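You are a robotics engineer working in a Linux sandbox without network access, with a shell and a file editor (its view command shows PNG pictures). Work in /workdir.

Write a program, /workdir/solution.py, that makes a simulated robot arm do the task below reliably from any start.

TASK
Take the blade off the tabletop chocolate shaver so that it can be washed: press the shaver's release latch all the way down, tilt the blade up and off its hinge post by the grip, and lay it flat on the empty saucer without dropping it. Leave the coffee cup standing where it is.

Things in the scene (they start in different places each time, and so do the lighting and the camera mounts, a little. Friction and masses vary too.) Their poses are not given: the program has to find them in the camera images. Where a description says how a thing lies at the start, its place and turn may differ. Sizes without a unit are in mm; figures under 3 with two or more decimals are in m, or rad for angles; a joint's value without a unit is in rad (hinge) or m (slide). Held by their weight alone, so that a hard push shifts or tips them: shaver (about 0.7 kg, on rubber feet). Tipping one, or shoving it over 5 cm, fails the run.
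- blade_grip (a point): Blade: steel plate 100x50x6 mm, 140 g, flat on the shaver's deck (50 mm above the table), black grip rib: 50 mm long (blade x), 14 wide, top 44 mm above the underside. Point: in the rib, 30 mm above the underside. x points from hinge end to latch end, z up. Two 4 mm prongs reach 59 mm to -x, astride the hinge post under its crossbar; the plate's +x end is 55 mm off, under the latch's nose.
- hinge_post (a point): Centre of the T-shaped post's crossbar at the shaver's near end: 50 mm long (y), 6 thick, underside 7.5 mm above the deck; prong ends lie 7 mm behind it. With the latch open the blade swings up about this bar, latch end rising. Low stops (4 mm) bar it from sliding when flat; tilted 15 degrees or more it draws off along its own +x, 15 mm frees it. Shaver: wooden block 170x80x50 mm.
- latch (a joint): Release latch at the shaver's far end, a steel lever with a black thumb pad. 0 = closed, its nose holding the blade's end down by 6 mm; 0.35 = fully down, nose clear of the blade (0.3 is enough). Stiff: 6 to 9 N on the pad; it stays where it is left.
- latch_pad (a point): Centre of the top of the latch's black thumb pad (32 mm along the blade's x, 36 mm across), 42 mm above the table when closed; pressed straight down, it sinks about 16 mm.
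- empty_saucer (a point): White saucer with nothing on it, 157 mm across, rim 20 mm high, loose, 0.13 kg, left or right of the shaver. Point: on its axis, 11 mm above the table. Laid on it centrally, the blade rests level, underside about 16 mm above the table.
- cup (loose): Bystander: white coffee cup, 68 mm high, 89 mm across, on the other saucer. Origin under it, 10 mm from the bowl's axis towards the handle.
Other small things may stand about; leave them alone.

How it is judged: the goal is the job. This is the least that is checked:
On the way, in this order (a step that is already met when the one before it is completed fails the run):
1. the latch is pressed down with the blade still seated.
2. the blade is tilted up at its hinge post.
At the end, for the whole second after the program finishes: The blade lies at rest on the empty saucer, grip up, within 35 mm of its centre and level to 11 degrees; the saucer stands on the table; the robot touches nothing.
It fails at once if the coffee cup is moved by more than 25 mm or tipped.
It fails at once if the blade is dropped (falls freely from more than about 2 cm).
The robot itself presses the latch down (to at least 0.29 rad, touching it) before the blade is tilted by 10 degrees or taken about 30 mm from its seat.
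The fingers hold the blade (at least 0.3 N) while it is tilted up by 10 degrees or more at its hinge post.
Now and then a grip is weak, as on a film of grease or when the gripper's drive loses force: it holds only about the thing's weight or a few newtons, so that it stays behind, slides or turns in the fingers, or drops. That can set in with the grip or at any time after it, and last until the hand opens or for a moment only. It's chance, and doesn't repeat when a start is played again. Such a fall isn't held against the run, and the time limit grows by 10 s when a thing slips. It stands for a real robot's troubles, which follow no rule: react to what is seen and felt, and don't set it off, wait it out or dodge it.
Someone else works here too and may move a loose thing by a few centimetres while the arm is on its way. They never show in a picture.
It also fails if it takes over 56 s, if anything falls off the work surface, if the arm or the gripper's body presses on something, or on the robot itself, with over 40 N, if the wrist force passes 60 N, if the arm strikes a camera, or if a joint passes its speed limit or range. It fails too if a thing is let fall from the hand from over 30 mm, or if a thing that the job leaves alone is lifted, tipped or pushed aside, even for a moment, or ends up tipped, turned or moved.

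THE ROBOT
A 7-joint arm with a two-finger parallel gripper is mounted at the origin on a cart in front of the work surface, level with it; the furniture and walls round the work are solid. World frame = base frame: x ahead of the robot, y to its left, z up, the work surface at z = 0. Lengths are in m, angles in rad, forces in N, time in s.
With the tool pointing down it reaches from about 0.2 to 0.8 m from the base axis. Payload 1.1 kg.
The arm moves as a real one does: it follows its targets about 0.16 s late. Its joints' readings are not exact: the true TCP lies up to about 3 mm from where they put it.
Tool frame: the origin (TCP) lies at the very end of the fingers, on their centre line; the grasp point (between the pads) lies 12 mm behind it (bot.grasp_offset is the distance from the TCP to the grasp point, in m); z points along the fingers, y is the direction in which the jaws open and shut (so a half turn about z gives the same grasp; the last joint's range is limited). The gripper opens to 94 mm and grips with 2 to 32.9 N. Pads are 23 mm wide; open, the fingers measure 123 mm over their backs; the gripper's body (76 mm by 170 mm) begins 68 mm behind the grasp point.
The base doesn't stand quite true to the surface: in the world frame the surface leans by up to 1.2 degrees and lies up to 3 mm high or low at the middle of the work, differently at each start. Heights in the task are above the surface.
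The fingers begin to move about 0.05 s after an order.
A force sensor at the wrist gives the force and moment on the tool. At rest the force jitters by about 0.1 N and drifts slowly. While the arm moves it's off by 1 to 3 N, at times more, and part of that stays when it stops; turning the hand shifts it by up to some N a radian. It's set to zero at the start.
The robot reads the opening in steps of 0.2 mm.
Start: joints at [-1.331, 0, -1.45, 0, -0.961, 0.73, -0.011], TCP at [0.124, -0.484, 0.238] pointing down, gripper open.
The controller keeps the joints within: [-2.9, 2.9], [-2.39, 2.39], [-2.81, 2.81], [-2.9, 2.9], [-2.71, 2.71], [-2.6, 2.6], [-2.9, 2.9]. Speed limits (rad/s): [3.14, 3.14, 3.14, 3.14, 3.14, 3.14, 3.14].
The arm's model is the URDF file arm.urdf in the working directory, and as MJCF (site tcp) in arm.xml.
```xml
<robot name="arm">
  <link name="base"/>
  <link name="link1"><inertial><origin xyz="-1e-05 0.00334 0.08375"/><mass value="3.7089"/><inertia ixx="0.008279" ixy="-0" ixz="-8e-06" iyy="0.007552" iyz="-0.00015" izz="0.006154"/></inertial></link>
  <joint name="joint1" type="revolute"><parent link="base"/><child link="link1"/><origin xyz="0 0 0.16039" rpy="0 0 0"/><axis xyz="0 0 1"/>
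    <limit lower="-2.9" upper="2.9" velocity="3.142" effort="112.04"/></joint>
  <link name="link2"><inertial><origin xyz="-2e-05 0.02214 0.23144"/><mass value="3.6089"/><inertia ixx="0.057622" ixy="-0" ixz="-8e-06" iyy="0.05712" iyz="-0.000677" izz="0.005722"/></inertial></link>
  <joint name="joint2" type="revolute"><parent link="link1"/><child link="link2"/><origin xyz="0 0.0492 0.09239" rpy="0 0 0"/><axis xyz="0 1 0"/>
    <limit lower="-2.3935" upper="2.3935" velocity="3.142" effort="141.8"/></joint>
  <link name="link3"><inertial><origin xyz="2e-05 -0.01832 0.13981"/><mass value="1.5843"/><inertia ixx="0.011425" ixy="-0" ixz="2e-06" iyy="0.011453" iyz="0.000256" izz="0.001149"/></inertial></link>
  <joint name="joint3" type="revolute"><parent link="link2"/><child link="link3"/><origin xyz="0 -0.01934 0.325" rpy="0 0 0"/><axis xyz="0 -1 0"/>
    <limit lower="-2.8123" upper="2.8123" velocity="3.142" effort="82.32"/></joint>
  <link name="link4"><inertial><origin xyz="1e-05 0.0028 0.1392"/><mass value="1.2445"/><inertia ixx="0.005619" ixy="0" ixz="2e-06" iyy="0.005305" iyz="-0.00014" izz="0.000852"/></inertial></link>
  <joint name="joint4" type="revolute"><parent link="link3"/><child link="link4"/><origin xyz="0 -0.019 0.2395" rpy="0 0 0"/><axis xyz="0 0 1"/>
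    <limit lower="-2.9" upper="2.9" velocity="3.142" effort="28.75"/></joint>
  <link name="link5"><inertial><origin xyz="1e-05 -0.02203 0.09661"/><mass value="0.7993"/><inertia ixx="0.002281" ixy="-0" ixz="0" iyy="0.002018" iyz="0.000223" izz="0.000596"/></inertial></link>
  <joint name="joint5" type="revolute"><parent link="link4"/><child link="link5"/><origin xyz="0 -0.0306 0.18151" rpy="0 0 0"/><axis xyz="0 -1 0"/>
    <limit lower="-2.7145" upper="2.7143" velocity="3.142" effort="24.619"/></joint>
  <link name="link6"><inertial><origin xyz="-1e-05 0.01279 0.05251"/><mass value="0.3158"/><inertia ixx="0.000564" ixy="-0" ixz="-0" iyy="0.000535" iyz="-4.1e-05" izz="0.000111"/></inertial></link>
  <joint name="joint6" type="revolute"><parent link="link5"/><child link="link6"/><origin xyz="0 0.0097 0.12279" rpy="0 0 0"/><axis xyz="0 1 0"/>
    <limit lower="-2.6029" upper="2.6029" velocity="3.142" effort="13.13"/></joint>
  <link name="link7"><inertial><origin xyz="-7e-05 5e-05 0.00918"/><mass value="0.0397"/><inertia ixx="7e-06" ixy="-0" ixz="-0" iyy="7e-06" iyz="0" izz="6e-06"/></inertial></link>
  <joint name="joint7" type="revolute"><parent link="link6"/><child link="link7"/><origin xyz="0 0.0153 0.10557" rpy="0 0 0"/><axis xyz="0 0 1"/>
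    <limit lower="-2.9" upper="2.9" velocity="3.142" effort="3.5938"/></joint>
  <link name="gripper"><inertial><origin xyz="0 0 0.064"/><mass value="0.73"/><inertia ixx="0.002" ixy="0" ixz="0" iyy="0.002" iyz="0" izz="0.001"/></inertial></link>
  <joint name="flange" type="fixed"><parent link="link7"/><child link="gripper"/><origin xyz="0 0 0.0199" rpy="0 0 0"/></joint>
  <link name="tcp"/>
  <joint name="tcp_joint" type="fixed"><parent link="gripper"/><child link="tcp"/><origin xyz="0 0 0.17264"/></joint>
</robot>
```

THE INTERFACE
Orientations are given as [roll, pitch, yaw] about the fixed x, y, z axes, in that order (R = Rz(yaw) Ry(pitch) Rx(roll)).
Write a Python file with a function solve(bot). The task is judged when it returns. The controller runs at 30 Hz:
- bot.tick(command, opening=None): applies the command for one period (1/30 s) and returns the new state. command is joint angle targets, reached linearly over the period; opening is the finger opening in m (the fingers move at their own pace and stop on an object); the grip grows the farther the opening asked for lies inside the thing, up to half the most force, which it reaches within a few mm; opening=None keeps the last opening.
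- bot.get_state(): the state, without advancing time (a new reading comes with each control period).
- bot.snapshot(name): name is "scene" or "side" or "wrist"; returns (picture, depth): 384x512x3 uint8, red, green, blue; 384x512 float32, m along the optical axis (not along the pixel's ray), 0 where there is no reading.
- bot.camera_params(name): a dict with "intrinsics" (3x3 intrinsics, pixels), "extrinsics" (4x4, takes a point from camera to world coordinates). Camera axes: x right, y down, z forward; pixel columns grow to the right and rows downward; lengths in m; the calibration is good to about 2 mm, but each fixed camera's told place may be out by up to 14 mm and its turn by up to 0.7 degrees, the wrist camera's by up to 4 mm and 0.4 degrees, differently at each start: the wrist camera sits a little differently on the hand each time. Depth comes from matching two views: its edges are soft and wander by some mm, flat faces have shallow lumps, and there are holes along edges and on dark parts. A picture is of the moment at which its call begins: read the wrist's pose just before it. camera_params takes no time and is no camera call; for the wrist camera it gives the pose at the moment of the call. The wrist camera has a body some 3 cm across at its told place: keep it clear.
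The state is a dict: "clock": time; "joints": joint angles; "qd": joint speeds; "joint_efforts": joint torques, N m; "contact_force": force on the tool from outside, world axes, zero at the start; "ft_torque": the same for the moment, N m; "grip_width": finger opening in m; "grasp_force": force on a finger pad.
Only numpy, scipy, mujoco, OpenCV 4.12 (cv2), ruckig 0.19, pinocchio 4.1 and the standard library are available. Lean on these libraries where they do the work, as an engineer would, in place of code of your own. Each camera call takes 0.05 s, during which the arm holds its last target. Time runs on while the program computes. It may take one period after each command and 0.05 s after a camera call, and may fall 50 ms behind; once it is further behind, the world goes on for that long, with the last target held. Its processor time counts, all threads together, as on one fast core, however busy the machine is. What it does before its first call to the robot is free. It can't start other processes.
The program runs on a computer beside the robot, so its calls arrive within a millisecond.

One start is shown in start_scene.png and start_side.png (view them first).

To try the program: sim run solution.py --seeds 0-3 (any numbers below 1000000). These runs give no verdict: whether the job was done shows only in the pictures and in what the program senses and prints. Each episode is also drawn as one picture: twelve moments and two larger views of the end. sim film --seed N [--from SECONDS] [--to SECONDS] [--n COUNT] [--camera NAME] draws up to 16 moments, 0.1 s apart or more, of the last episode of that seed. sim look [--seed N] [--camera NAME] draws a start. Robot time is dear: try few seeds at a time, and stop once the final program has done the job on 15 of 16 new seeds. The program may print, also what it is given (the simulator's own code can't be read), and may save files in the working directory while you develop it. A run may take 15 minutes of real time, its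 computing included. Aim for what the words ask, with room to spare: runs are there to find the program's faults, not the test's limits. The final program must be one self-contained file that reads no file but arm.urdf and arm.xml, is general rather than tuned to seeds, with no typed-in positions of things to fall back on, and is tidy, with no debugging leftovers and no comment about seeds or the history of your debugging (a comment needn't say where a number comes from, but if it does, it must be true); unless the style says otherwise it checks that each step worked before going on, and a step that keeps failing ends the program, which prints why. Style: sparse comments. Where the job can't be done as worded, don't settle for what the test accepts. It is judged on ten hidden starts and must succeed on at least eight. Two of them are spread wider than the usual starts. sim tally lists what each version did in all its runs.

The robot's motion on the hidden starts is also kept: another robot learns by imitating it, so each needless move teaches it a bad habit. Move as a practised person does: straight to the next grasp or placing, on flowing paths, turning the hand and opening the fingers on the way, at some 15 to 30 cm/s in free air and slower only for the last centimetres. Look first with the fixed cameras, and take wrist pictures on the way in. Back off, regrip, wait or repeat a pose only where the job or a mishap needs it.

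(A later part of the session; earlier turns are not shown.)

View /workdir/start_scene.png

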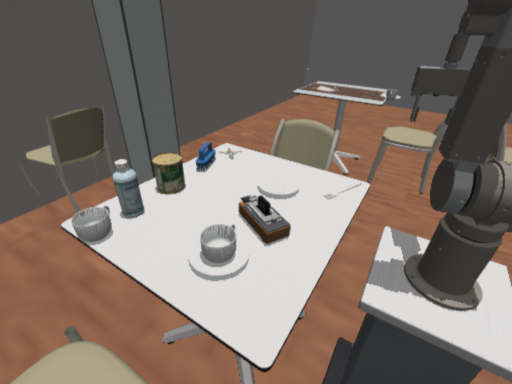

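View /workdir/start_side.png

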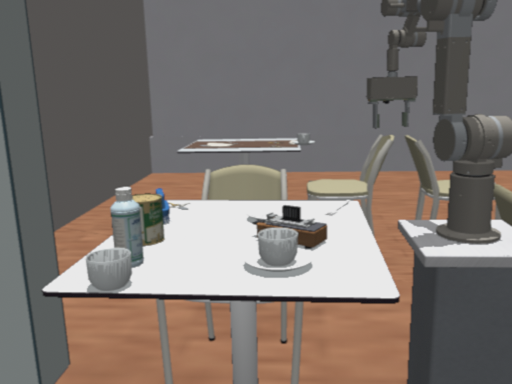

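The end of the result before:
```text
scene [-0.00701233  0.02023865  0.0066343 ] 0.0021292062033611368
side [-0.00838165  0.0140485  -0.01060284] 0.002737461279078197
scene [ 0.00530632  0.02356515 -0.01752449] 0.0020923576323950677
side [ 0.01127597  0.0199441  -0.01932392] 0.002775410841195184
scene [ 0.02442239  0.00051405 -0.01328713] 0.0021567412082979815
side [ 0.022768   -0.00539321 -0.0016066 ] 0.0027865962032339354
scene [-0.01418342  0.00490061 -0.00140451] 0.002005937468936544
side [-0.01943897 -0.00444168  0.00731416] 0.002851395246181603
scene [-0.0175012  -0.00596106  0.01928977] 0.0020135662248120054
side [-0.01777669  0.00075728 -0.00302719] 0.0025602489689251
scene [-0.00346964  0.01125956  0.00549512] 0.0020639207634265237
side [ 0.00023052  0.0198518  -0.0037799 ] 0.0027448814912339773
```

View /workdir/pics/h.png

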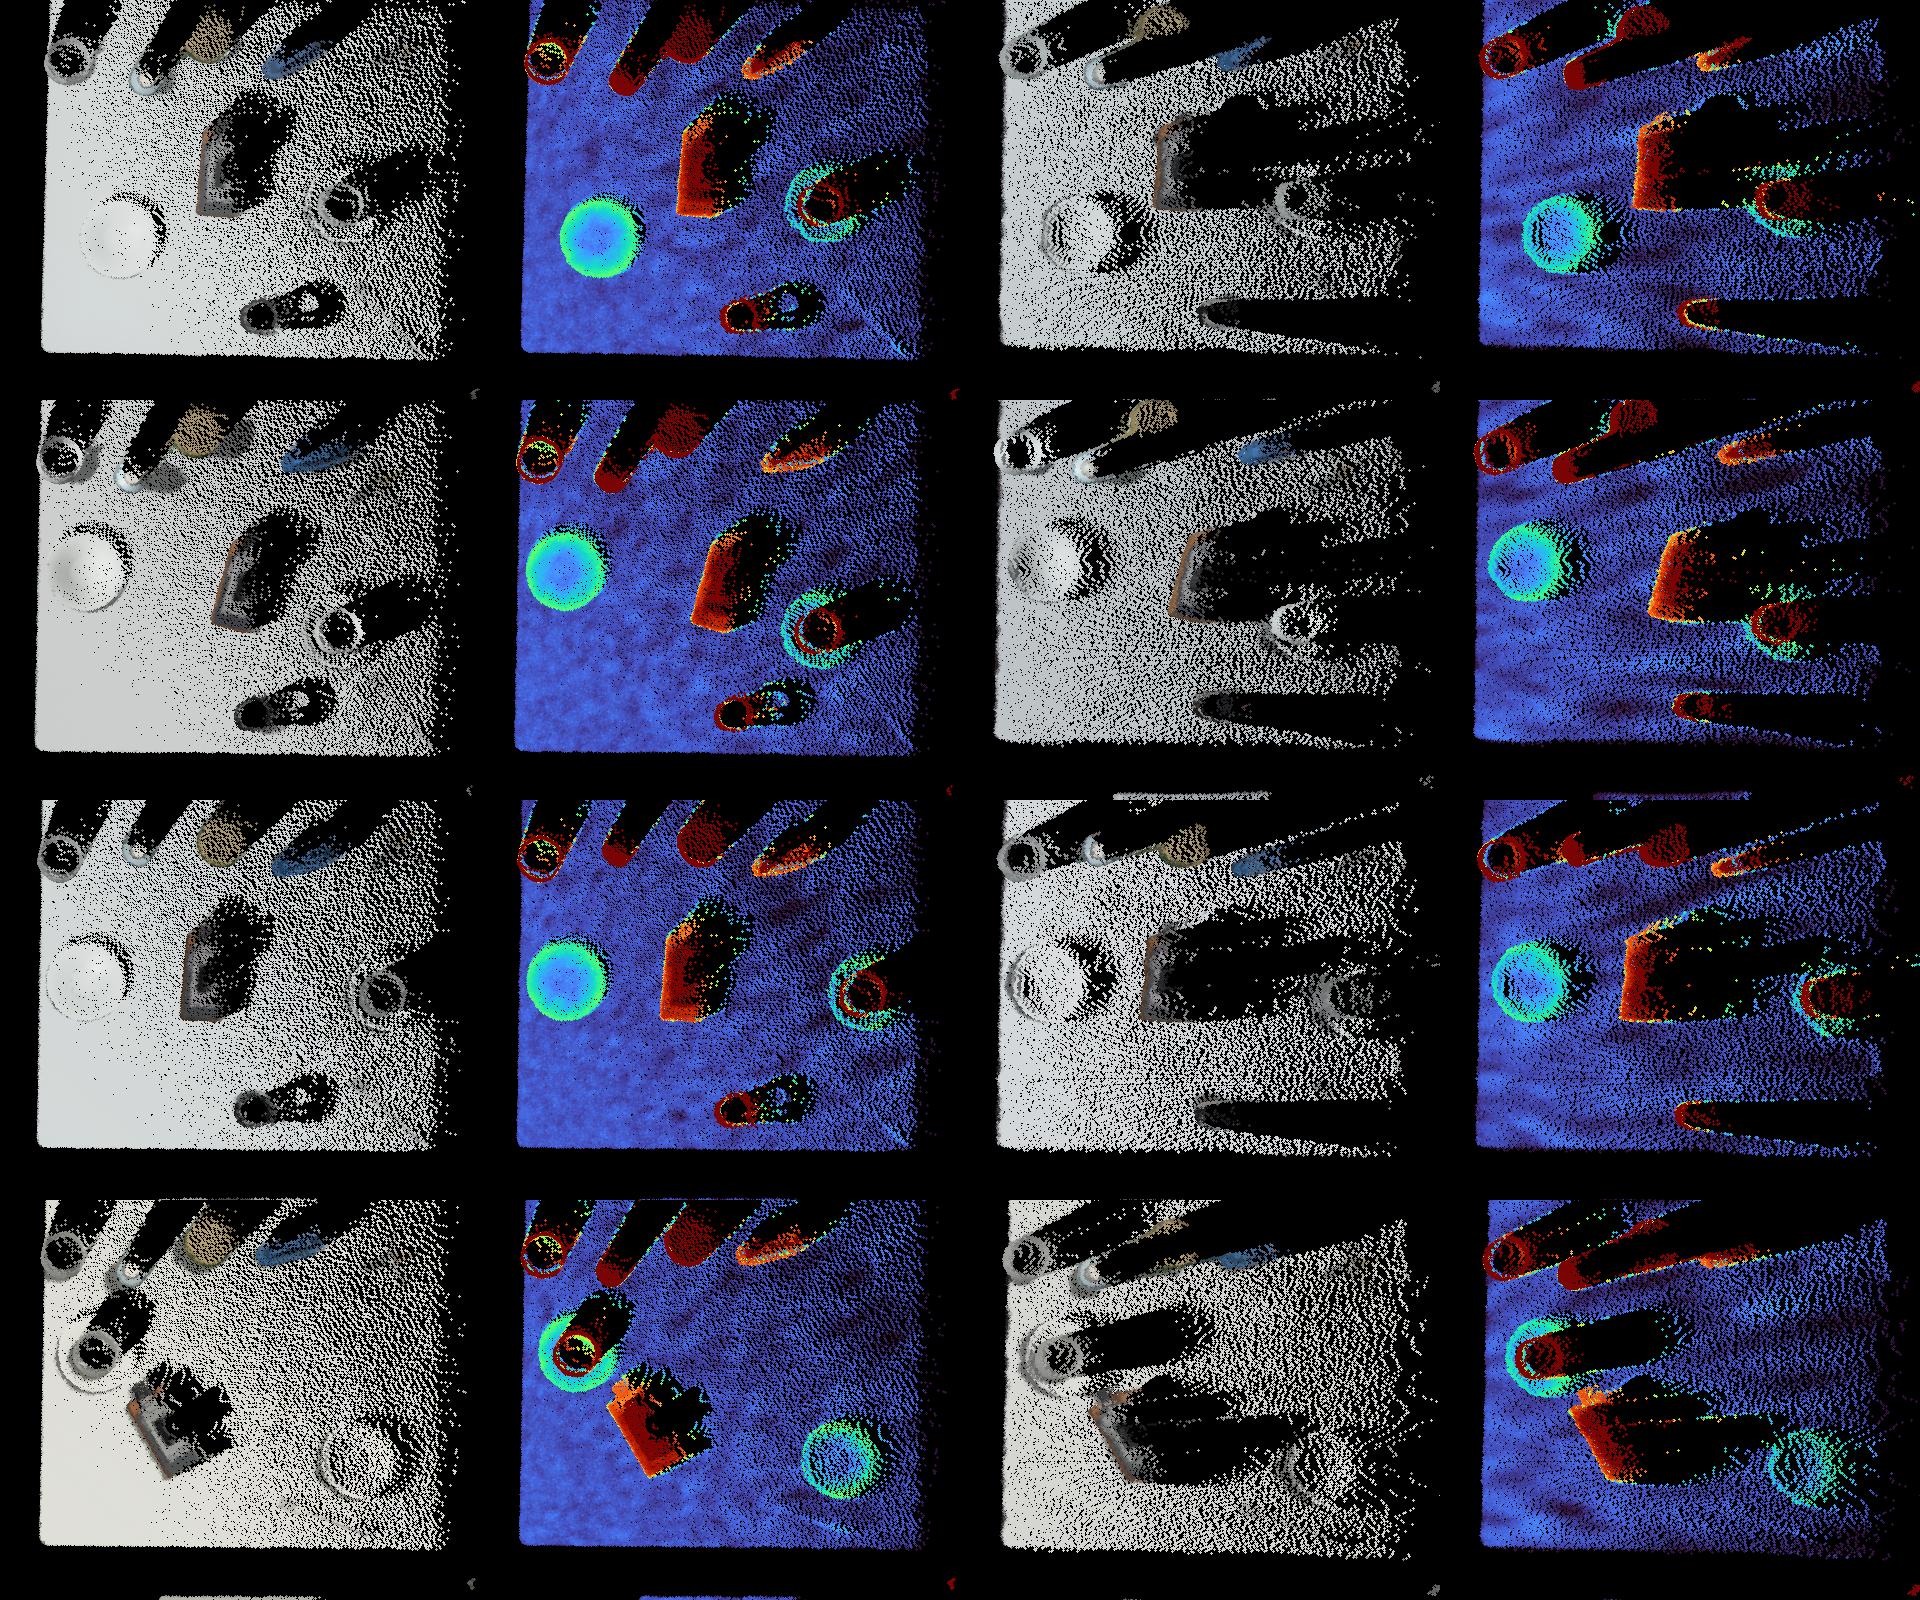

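```bash
cd /workdir; cat > dev/k.py <<'E'
import pickle,glob,cv2,numpy as np,mujoco
np.set_printoptions(precision=4,suppress=True)
m=mujoco.MjModel.from_xml_path('arm.xml');d=mujoco.MjData(m)
for f in sorted(glob.glob('data/g*.pkl'))[:4]:
    D=pickle.load(open(f,'rb'))
    d.qpos[:]=D['state']['joints'];mujoco.mj_kinematics(m,d)
    T=np.eye(4);T[:3,:3]=d.site_xmat[0].reshape(3,3);T[:3,3]=d.site_xpos[0]
    print(T);print(np.linalg.inv(T)@D['wrist'][1]['extrinsics'], D['wrist'][1]['intrinsics'])
print(d.xpos)
cv2.imwrite('pics/w.png',D['wrist'][0][0][...,::-1])
E
python dev/k.py; sim look --seed 3 --camera scene
```

View /workdir/pics/w.png

```text
[[-0.2472  0.969  -0.0003  0.1235]
 [ 0.969   0.2472  0.0018 -0.484 ]
 [ 0.0018  0.0001 -1.      0.2377]
 [ 0.      0.      0.      1.    ]]
[[-0.0008  0.955   0.2965 -0.0808]
 [-1.     -0.0004 -0.0013 -0.0049]
 [-0.0011 -0.2965  0.955  -0.1528]
 [ 0.      0.      0.      1.    ]] [[412.1624   0.     249.0772]
 [  0.     412.1624 188.9261]
 [  0.       0.       1.    ]]
[[-0.2472  0.969  -0.0003  0.1235]
 [ 0.969   0.2472  0.0018 -0.484 ]
 [ 0.0018  0.0001 -1.      0.2377]
 [ 0.      0.      0.      1.    ]]
[[-0.0007  0.955   0.2965 -0.0808]
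 [-1.     -0.0004 -0.0012 -0.0049]
 [-0.0011 -0.2965  0.955  -0.1528]
 [ 0.      0.      0.      1.    ]] [[412.1624   0.     249.0772]
 [  0.     412.1624 188.9261]
 [  0.       0.       1.    ]]
[[-0.2472  0.969  -0.0003  0.1236]
 [ 0.969   0.2472  0.0018 -0.484 ]
 [ 0.0018  0.0001 -1.      0.2377]
 [ 0.      0.      0.      1.    ]]
[[-0.0007  0.955   0.2965 -0.0808]
 [-1.     -0.0004 -0.0012 -0.0049]
 [-0.0011 -0.2965  0.955  -0.1528]
 [ 0.      0.      0.      1.    ]] [[412.1624   0.     249.0772]
 [  0.     412.1624 188.9261]
 [  0.       0.       1.    ]]
[[-0.2472  0.969  -0.0004  0.1235]
 [ 0.969   0.2472  0.0018 -0.484 ]
 [ 0.0018  0.0001 -1.      0.2377]
 [ 0.      0.      0.      1.    ]]
[[-0.0008  0.955   0.2965 -0.0808]
 [-1.     -0.0004 -0.0012 -0.0049]
 [-0.0011 -0.2965  0.955  -0.1528]
 [ 0.      0.      0.      1.    ]] [[412.1624   0.     249.0772]
 [  0.     412.1624 188.9261]
 [  0.       0.       1.    ]]
[[ 0.      0.      0.    ]
 [ 0.      0.      0.1604]
 [ 0.0478  0.0117  0.2528]
 [ 0.0291  0.0068  0.5778]
 [ 0.067  -0.2288  0.606 ]
 [ 0.08   -0.4111  0.6275]
 [ 0.1088 -0.4882  0.5358]
 [ 0.1236 -0.4844  0.4302]
 [ 0.1236 -0.4843  0.4103]]
picture: /workdir/pics/look_1.png
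```

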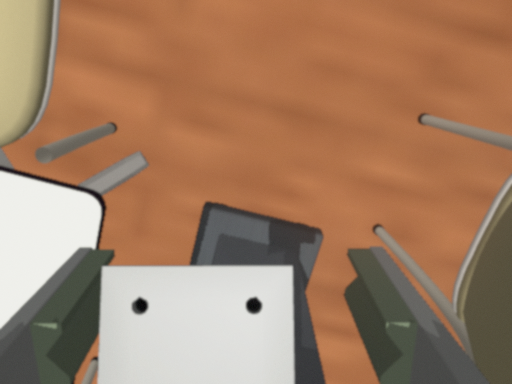

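```bash
cd /workdir; cat > dev/k2.py <<'E'
import pickle,glob,cv2,numpy as np,mujoco
np.set_printoptions(precision=4,suppress=True,linewidth=200)
X=np.array([[-0.0008,0.955,0.2965,-0.0808],[-1,-0.0004,-0.0013,-0.0049],[-0.0011,-0.2965,0.955,-0.1528]])
ims=[]
for f in sorted(glob.glob('data/g*.pkl'))[:6]:
    D=pickle.load(open(f,'rb'))
    (rgb,d),c=D['wrist'];K=c['intrinsics']
    for u,v in[(200,280),(200,340),(200,380),(110,280),(285,280),(90,260),(365,260),(60,330),(400,340)]:
        z=d[v,u];print((u,v),z,X@[(u-K[0,2])/K[0,0]*z,(v-K[1,2])/K[1,1]*z,z,1]) if len(ims)<1 else 0
    ims.append(np.vstack([rgb[...,::-1],cv2.applyColorMap(np.clip(d*600,0,255).astype(np.uint8),cv2.COLORMAP_TURBO)]))
cv2.imwrite('pics/w.png',np.hstack(ims[:4]))
E
python dev/k2.py
```

View /workdir/pics/w.png

View /workdir/pics/look_1.png

```text
(200, 280) 0.058072474 [-0.0513  0.0019 -0.1011]
(200, 340) 0.057904363 [-0.0434  0.0019 -0.1038]
(200, 380) 0.055574328 [-0.0397  0.0016 -0.1074]
(110, 280) 0.15796082 [-0.0006  0.0482 -0.0122]
(285, 280) 0.05763352 [-0.0516 -0.01   -0.1015]
(90, 260) 0.154175 [-0.0096  0.0544 -0.0134]
(365, 260) 0.15496127 [-0.0094 -0.0487 -0.0128]
(60, 330) 0.118175134 [-0.0071  0.0491 -0.0519]
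(400, 340) 0.13093859 [ 0.0038 -0.053  -0.042 ]
```

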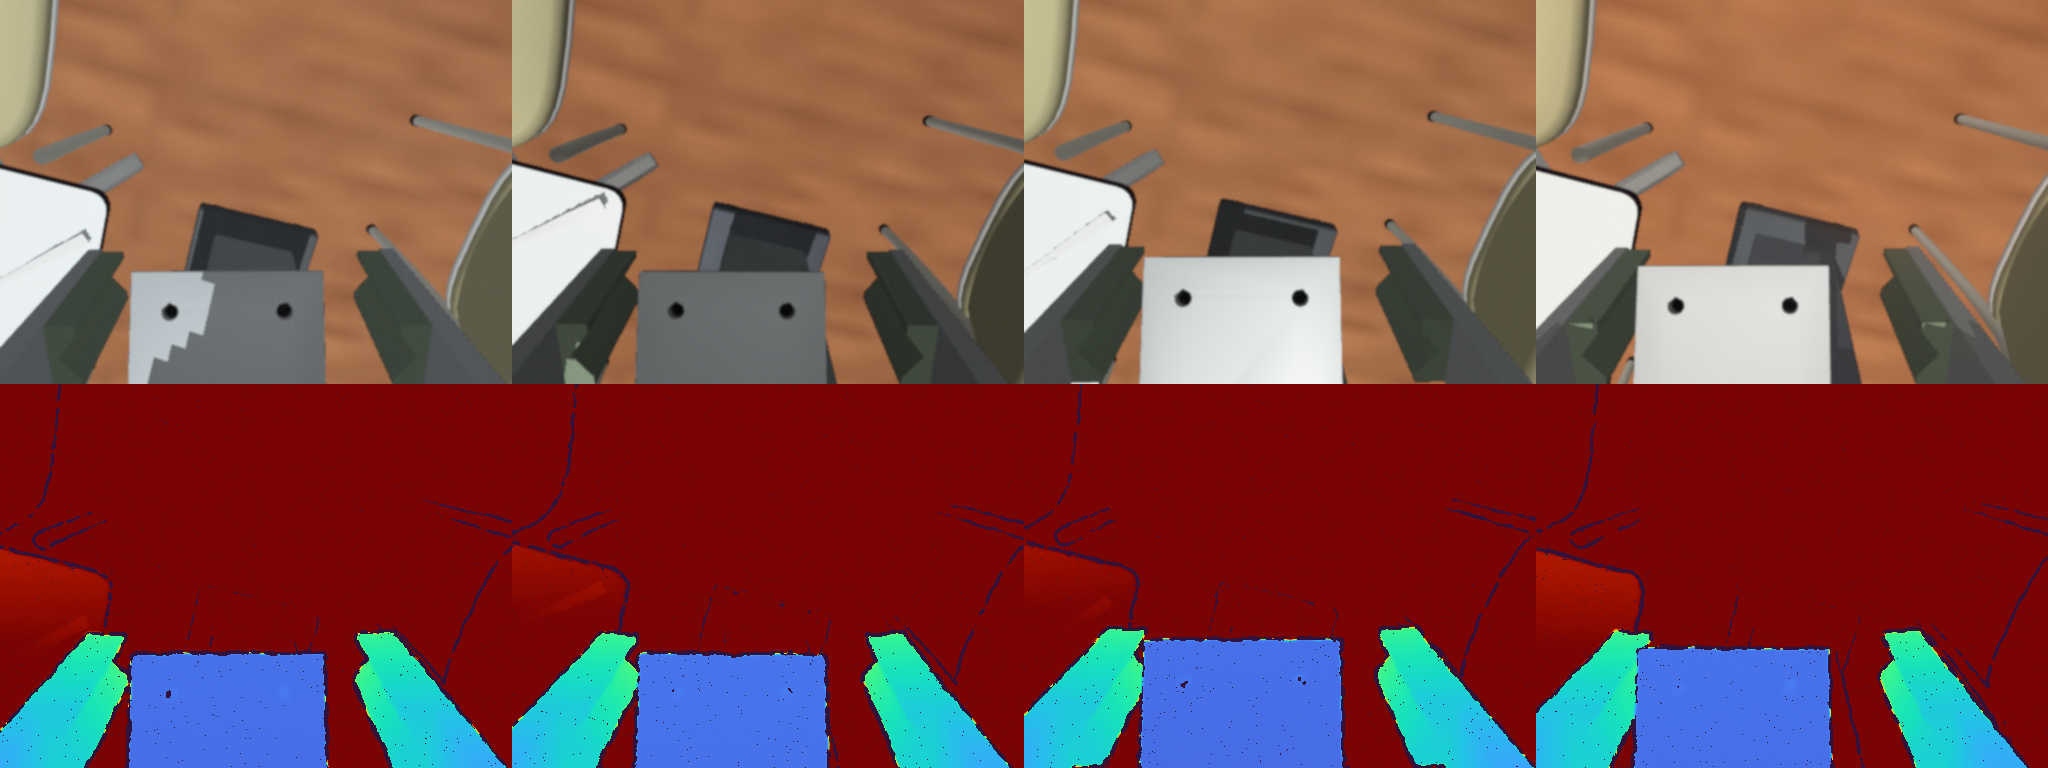

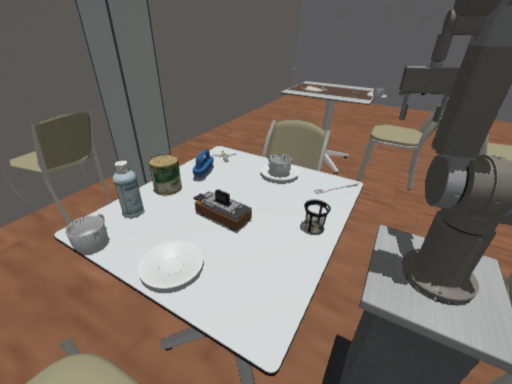

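```bash
cd /workdir; cat > dev/fly.py <<'E'
import numpy as np, pickle, time, mujoco, cv2
from scipy.spatial.transform import Rotation as Rot
m=mujoco.MjModel.from_xml_path('arm.xml');d=mujoco.MjData(m)
def fk(q):
    d.qpos[:]=q;mujoco.mj_kinematics(m,d);mujoco.mj_comPos(m,d)
    return d.site_xpos[0].copy(),d.site_xmat[0].reshape(3,3).copy()
def ik(p,R,q,q0):
    q=q.copy();J=np.zeros((6,7))
    for i in range(30):
        a,A=fk(q);e=np.r_[p-a,Rot.from_matrix(R@A.T).as_rotvec()]
        mujoco.mj_jacSite(m,d,J[:3],J[3:],0)
        Ji=J.T@np.linalg.inv(J@J.T+1e-4*np.eye(6))
        q+=np.clip(Ji@e+.2*(np.eye(7)-Ji@J)@(q0-q)*(i<20),-.2,.2)
    return q
def hand(yaw,pitch=0): return Rot.from_euler('ZY',[yaw,-pitch]).as_matrix()@np.diag([-1,1,-1])
def cloud(s):
    (rgb,d),c=s;K=c['intrinsics'];T=c['extrinsics']
    v,u=np.nonzero(d>0);z=d[v,u]
    P=np.stack([(u-K[0,2])/K[0,0]*z,(v-K[1,2])/K[1,1]*z,z],1)@T[:3,:3].T+T[:3,3]
    return P,rgb[v,u]
def solve(bot):
    L=[]
    def snap(n):
        c=bot.camera_params(n);s=bot.get_state();L.append((n,(bot.snapshot(n),c),s));return L[-1][1]
    P,C=cloud(snap('scene'));snap('side');snap('wrist')
    C=C.astype(float)
    k=(P[:,0]>.3)&(P[:,0]<.74)&(abs(P[:,1])<.25)&(P[:,2]>0)&(P[:,2]<.06)&(C[:,0]>1.3*C[:,2])&(C[:,0]>1.15*C[:,1])
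    Q=P[k,:2];Q=Q[np.linalg.norm(Q-np.median(Q,0),axis=1)<.12]
    best=None
    for a in np.arange(-.9,.9,.02):
        u=np.array([np.cos(a),np.sin(a)]);v=np.array([-u[1],u[0]])
        h,e=np.histogram(Q@v,np.arange(-1,1,.004));h=np.convolve(h,[1,2,1],'same')
        if best is None or h.max()>best[0]: best=(h.max(),a,u*(np.percentile(Q@u,2)+.085)+v*(e[h.argmax()]+.002-.04))
    _,yaw,c=best;print(yaw,c)
    q=bot.get_state()['joints'];q0=q.copy();u=np.array([np.cos(yaw),np.sin(yaw)])
    for dx,z,T,pit,op in[(0,.25,2.5,0,.094),(0.03,.18,.8,0,.094),(0,.125,.8,0,.094),(-.06,.15,.8,0,.094),(.09,.12,1.2,.3,0)]:
        q0[0]=np.arctan2(c[1],c[0]);g=q.copy();g[0]=q0[0]
        q1=ik(np.r_[c+u*dx,z],hand(yaw,pit),g,q0);n=int(T*30)
        for i in range(n+10):
            s=min(1,(i+1)/n);s=s**3*(10-15*s+6*s*s);bot.tick(q+(q1-q)*s,op)
            if T>2 and i==55: snap('wrist')
        q=q1;snap('wrist');print(q.round(2),bot.get_state()['joints']-q)
    snap('scene');snap('side')
    pickle.dump(L,open(f'/workdir/data/f{time.time():.3f}.pkl','wb'))
E
sim run dev/fly.py --seeds 0-2; cat > dev/m2.py <<'E'
import pickle,glob,cv2,numpy as np
rows=[]
for f in sorted(glob.glob('data/f*.pkl'))[:3]:
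    L=[l for l in pickle.load(open(f,'rb')) if l[0]=='wrist'][1:]
    ims=[l[1][0][0][...,::-1] for l in L]
    rows+=[np.hstack(ims[:3]),np.hstack(ims[3:])]
cv2.imwrite('pics/w.png',np.vstack(rows[:4]))
(rgb,d),c=L[2][1]
cv2.imwrite('pics/w2.png',np.vstack([np.hstack([cv2.resize(x,None,fx=2,fy=2,interpolation=cv2.INTER_CUBIC) for x in (l[1][0][0][...,::-1],cv2.applyColorMap(np.clip((l[1][0][1]-.15)*1100,0,255).astype(np.uint8),cv2.COLORMAP_TURBO))]) for l in L[2:4]]))
E
python dev/m2.py
```

View /workdir/pics/w.png

View /workdir/pics/w2.png

```text
seed 0: ran (9.62 s)
  peaks (forces smoothed over 0.04 s; joint_speed as a share of its limit): {'wrist_N': 1.45, 'joint_speed': 0.33}
  printed:
    -0.0799999999999993 [0.60351281 0.03789165]
    [ 0.05  0.29 -1.13 -0.   -0.85  0.87  0.13] [-4.34187588e-04 -2.15526461e-04 -4.64218595e-05  1.03367827e-04
     -1.20887752e-04 -4.74844766e-05 -3.09239586e-05]
    [ 0.05  0.4  -1.15 -0.   -0.79  0.8   0.13] [ 7.83645024e-04 -3.95340436e-04  8.09734492e-04  9.92054529e-05
      8.73485385e-06  9.43111978e-05  1.02024095e-04]
    [ 0.05  0.34 -1.33 -0.   -0.79  0.68  0.13] [-1.79674392e-03  4.93359293e-04  5.28643300e-04  1.04492749e-04
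      2.31414211e-03  2.28666539e-05 -3.02860937e-04]
    [ 0.07  0.16 -1.48  0.   -0.86  0.64  0.15] [ 2.96658387e-06  7.66493894e-04  2.46290222e-04  1.02031773e-04
      1.29122269e-04 -3.69677209e-05 -1.08875939e-05]
    [ 0.06  0.33 -1.39 -0.05 -0.66  0.46  0.15] [ 1.30783705e-05 -5.79016308e-04 -4.21502594e-05  3.32495235e-05
     -9.26071361e-05  4.75018542e-05 -1.02283105e-06]
seed 1: ran (9.62 s)
  peaks (forces smoothed over 0.04 s; joint_speed as a share of its limit): {'wrist_N': 1.49, 'joint_speed': 0.38}
  printed:
    0.5200000000000012 [0.4922855  0.15050011]
    [ 0.29  0.04 -1.39  0.   -0.95  0.76 -0.23] [-3.84423095e-04 -1.86915294e-04 -2.54942010e-05  9.85232279e-05
     -2.40234710e-04 -1.25911707e-04  4.53601157e-05]
    [ 0.3   0.14 -1.43 -0.   -0.88  0.68 -0.22] [ 3.61994159e-05 -4.34514287e-04  7.50110541e-04  9.79196504e-05
     -6.33977140e-07  9.24321016e-05 -7.53105510e-05]
    [ 0.29  0.09 -1.6  -0.   -0.87  0.58 -0.23] [4.35327184e-04 4.13272320e-04 5.09147952e-04 9.40441113e-05
     1.37043640e-04 7.72451969e-06 2.04790655e-04]
    [ 0.26 -0.09 -1.72 -0.   -0.95  0.57 -0.26] [-9.01596760e-06  7.61017316e-04  1.97865304e-04  9.71123233e-05
      4.63597476e-04 -3.28761184e-05  8.09920666e-06]
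    [ 0.27  0.08 -1.67  0.08 -0.73  0.37 -0.27] [ 5.92658164e-08 -5.64866561e-04 -9.13499794e-05 -9.97875052e-05
     -1.22331745e-04  4.59527300e-05 -3.83731967e-06]
seed 2: ran (9.62 s)
  peaks (forces smoothed over 0.04 s; joint_speed as a share of its limit): {'wrist_N': 1.32, 'joint_speed': 0.31}
  printed:
    -0.23999999999999944 [ 0.57531944 -0.00283624]
    [-0.01  0.21 -1.22  0.   -0.88  0.83  0.23] [-3.56667948e-04 -1.64687727e-04 -1.20447214e-04  1.02428344e-04
     -1.34408648e-04 -4.61539356e-05 -2.25391613e-05]
    [-0.03  0.31 -1.25 -0.   -0.82  0.76  0.21] [ 1.76668840e-04 -4.05066478e-04  7.66511498e-04  1.05988625e-04
      3.21879931e-06  9.50977968e-05  7.71186659e-05]
    [-0.01  0.26 -1.42  0.   -0.82  0.64  0.23] [-5.88150670e-04  4.38732204e-04  5.22727257e-04  1.03359006e-04
      1.95446587e-04  1.57360929e-05 -2.34584433e-04]
    [ 0.01  0.08 -1.56 -0.   -0.89  0.62  0.25] [-1.45101874e-05  7.45877004e-04  2.20639493e-04  1.01801969e-04
      4.37887928e-04 -3.37219925e-05 -9.53689047e-06]
    [-0.    0.25 -1.49 -0.08 -0.68  0.43  0.26] [ 2.24285272e-05 -5.64508177e-04 -4.73668043e-05  5.31294655e-05
     -9.85432027e-05  4.33053668e-05  2.94915858e-06]
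seed 0 drawn, picture: /workdir/pics/film_16_0.png
seed 1 drawn, picture: /workdir/pics/film_16_1.png
seed 2 drawn, picture: /workdir/pics/film_16_2.png
3 run
```

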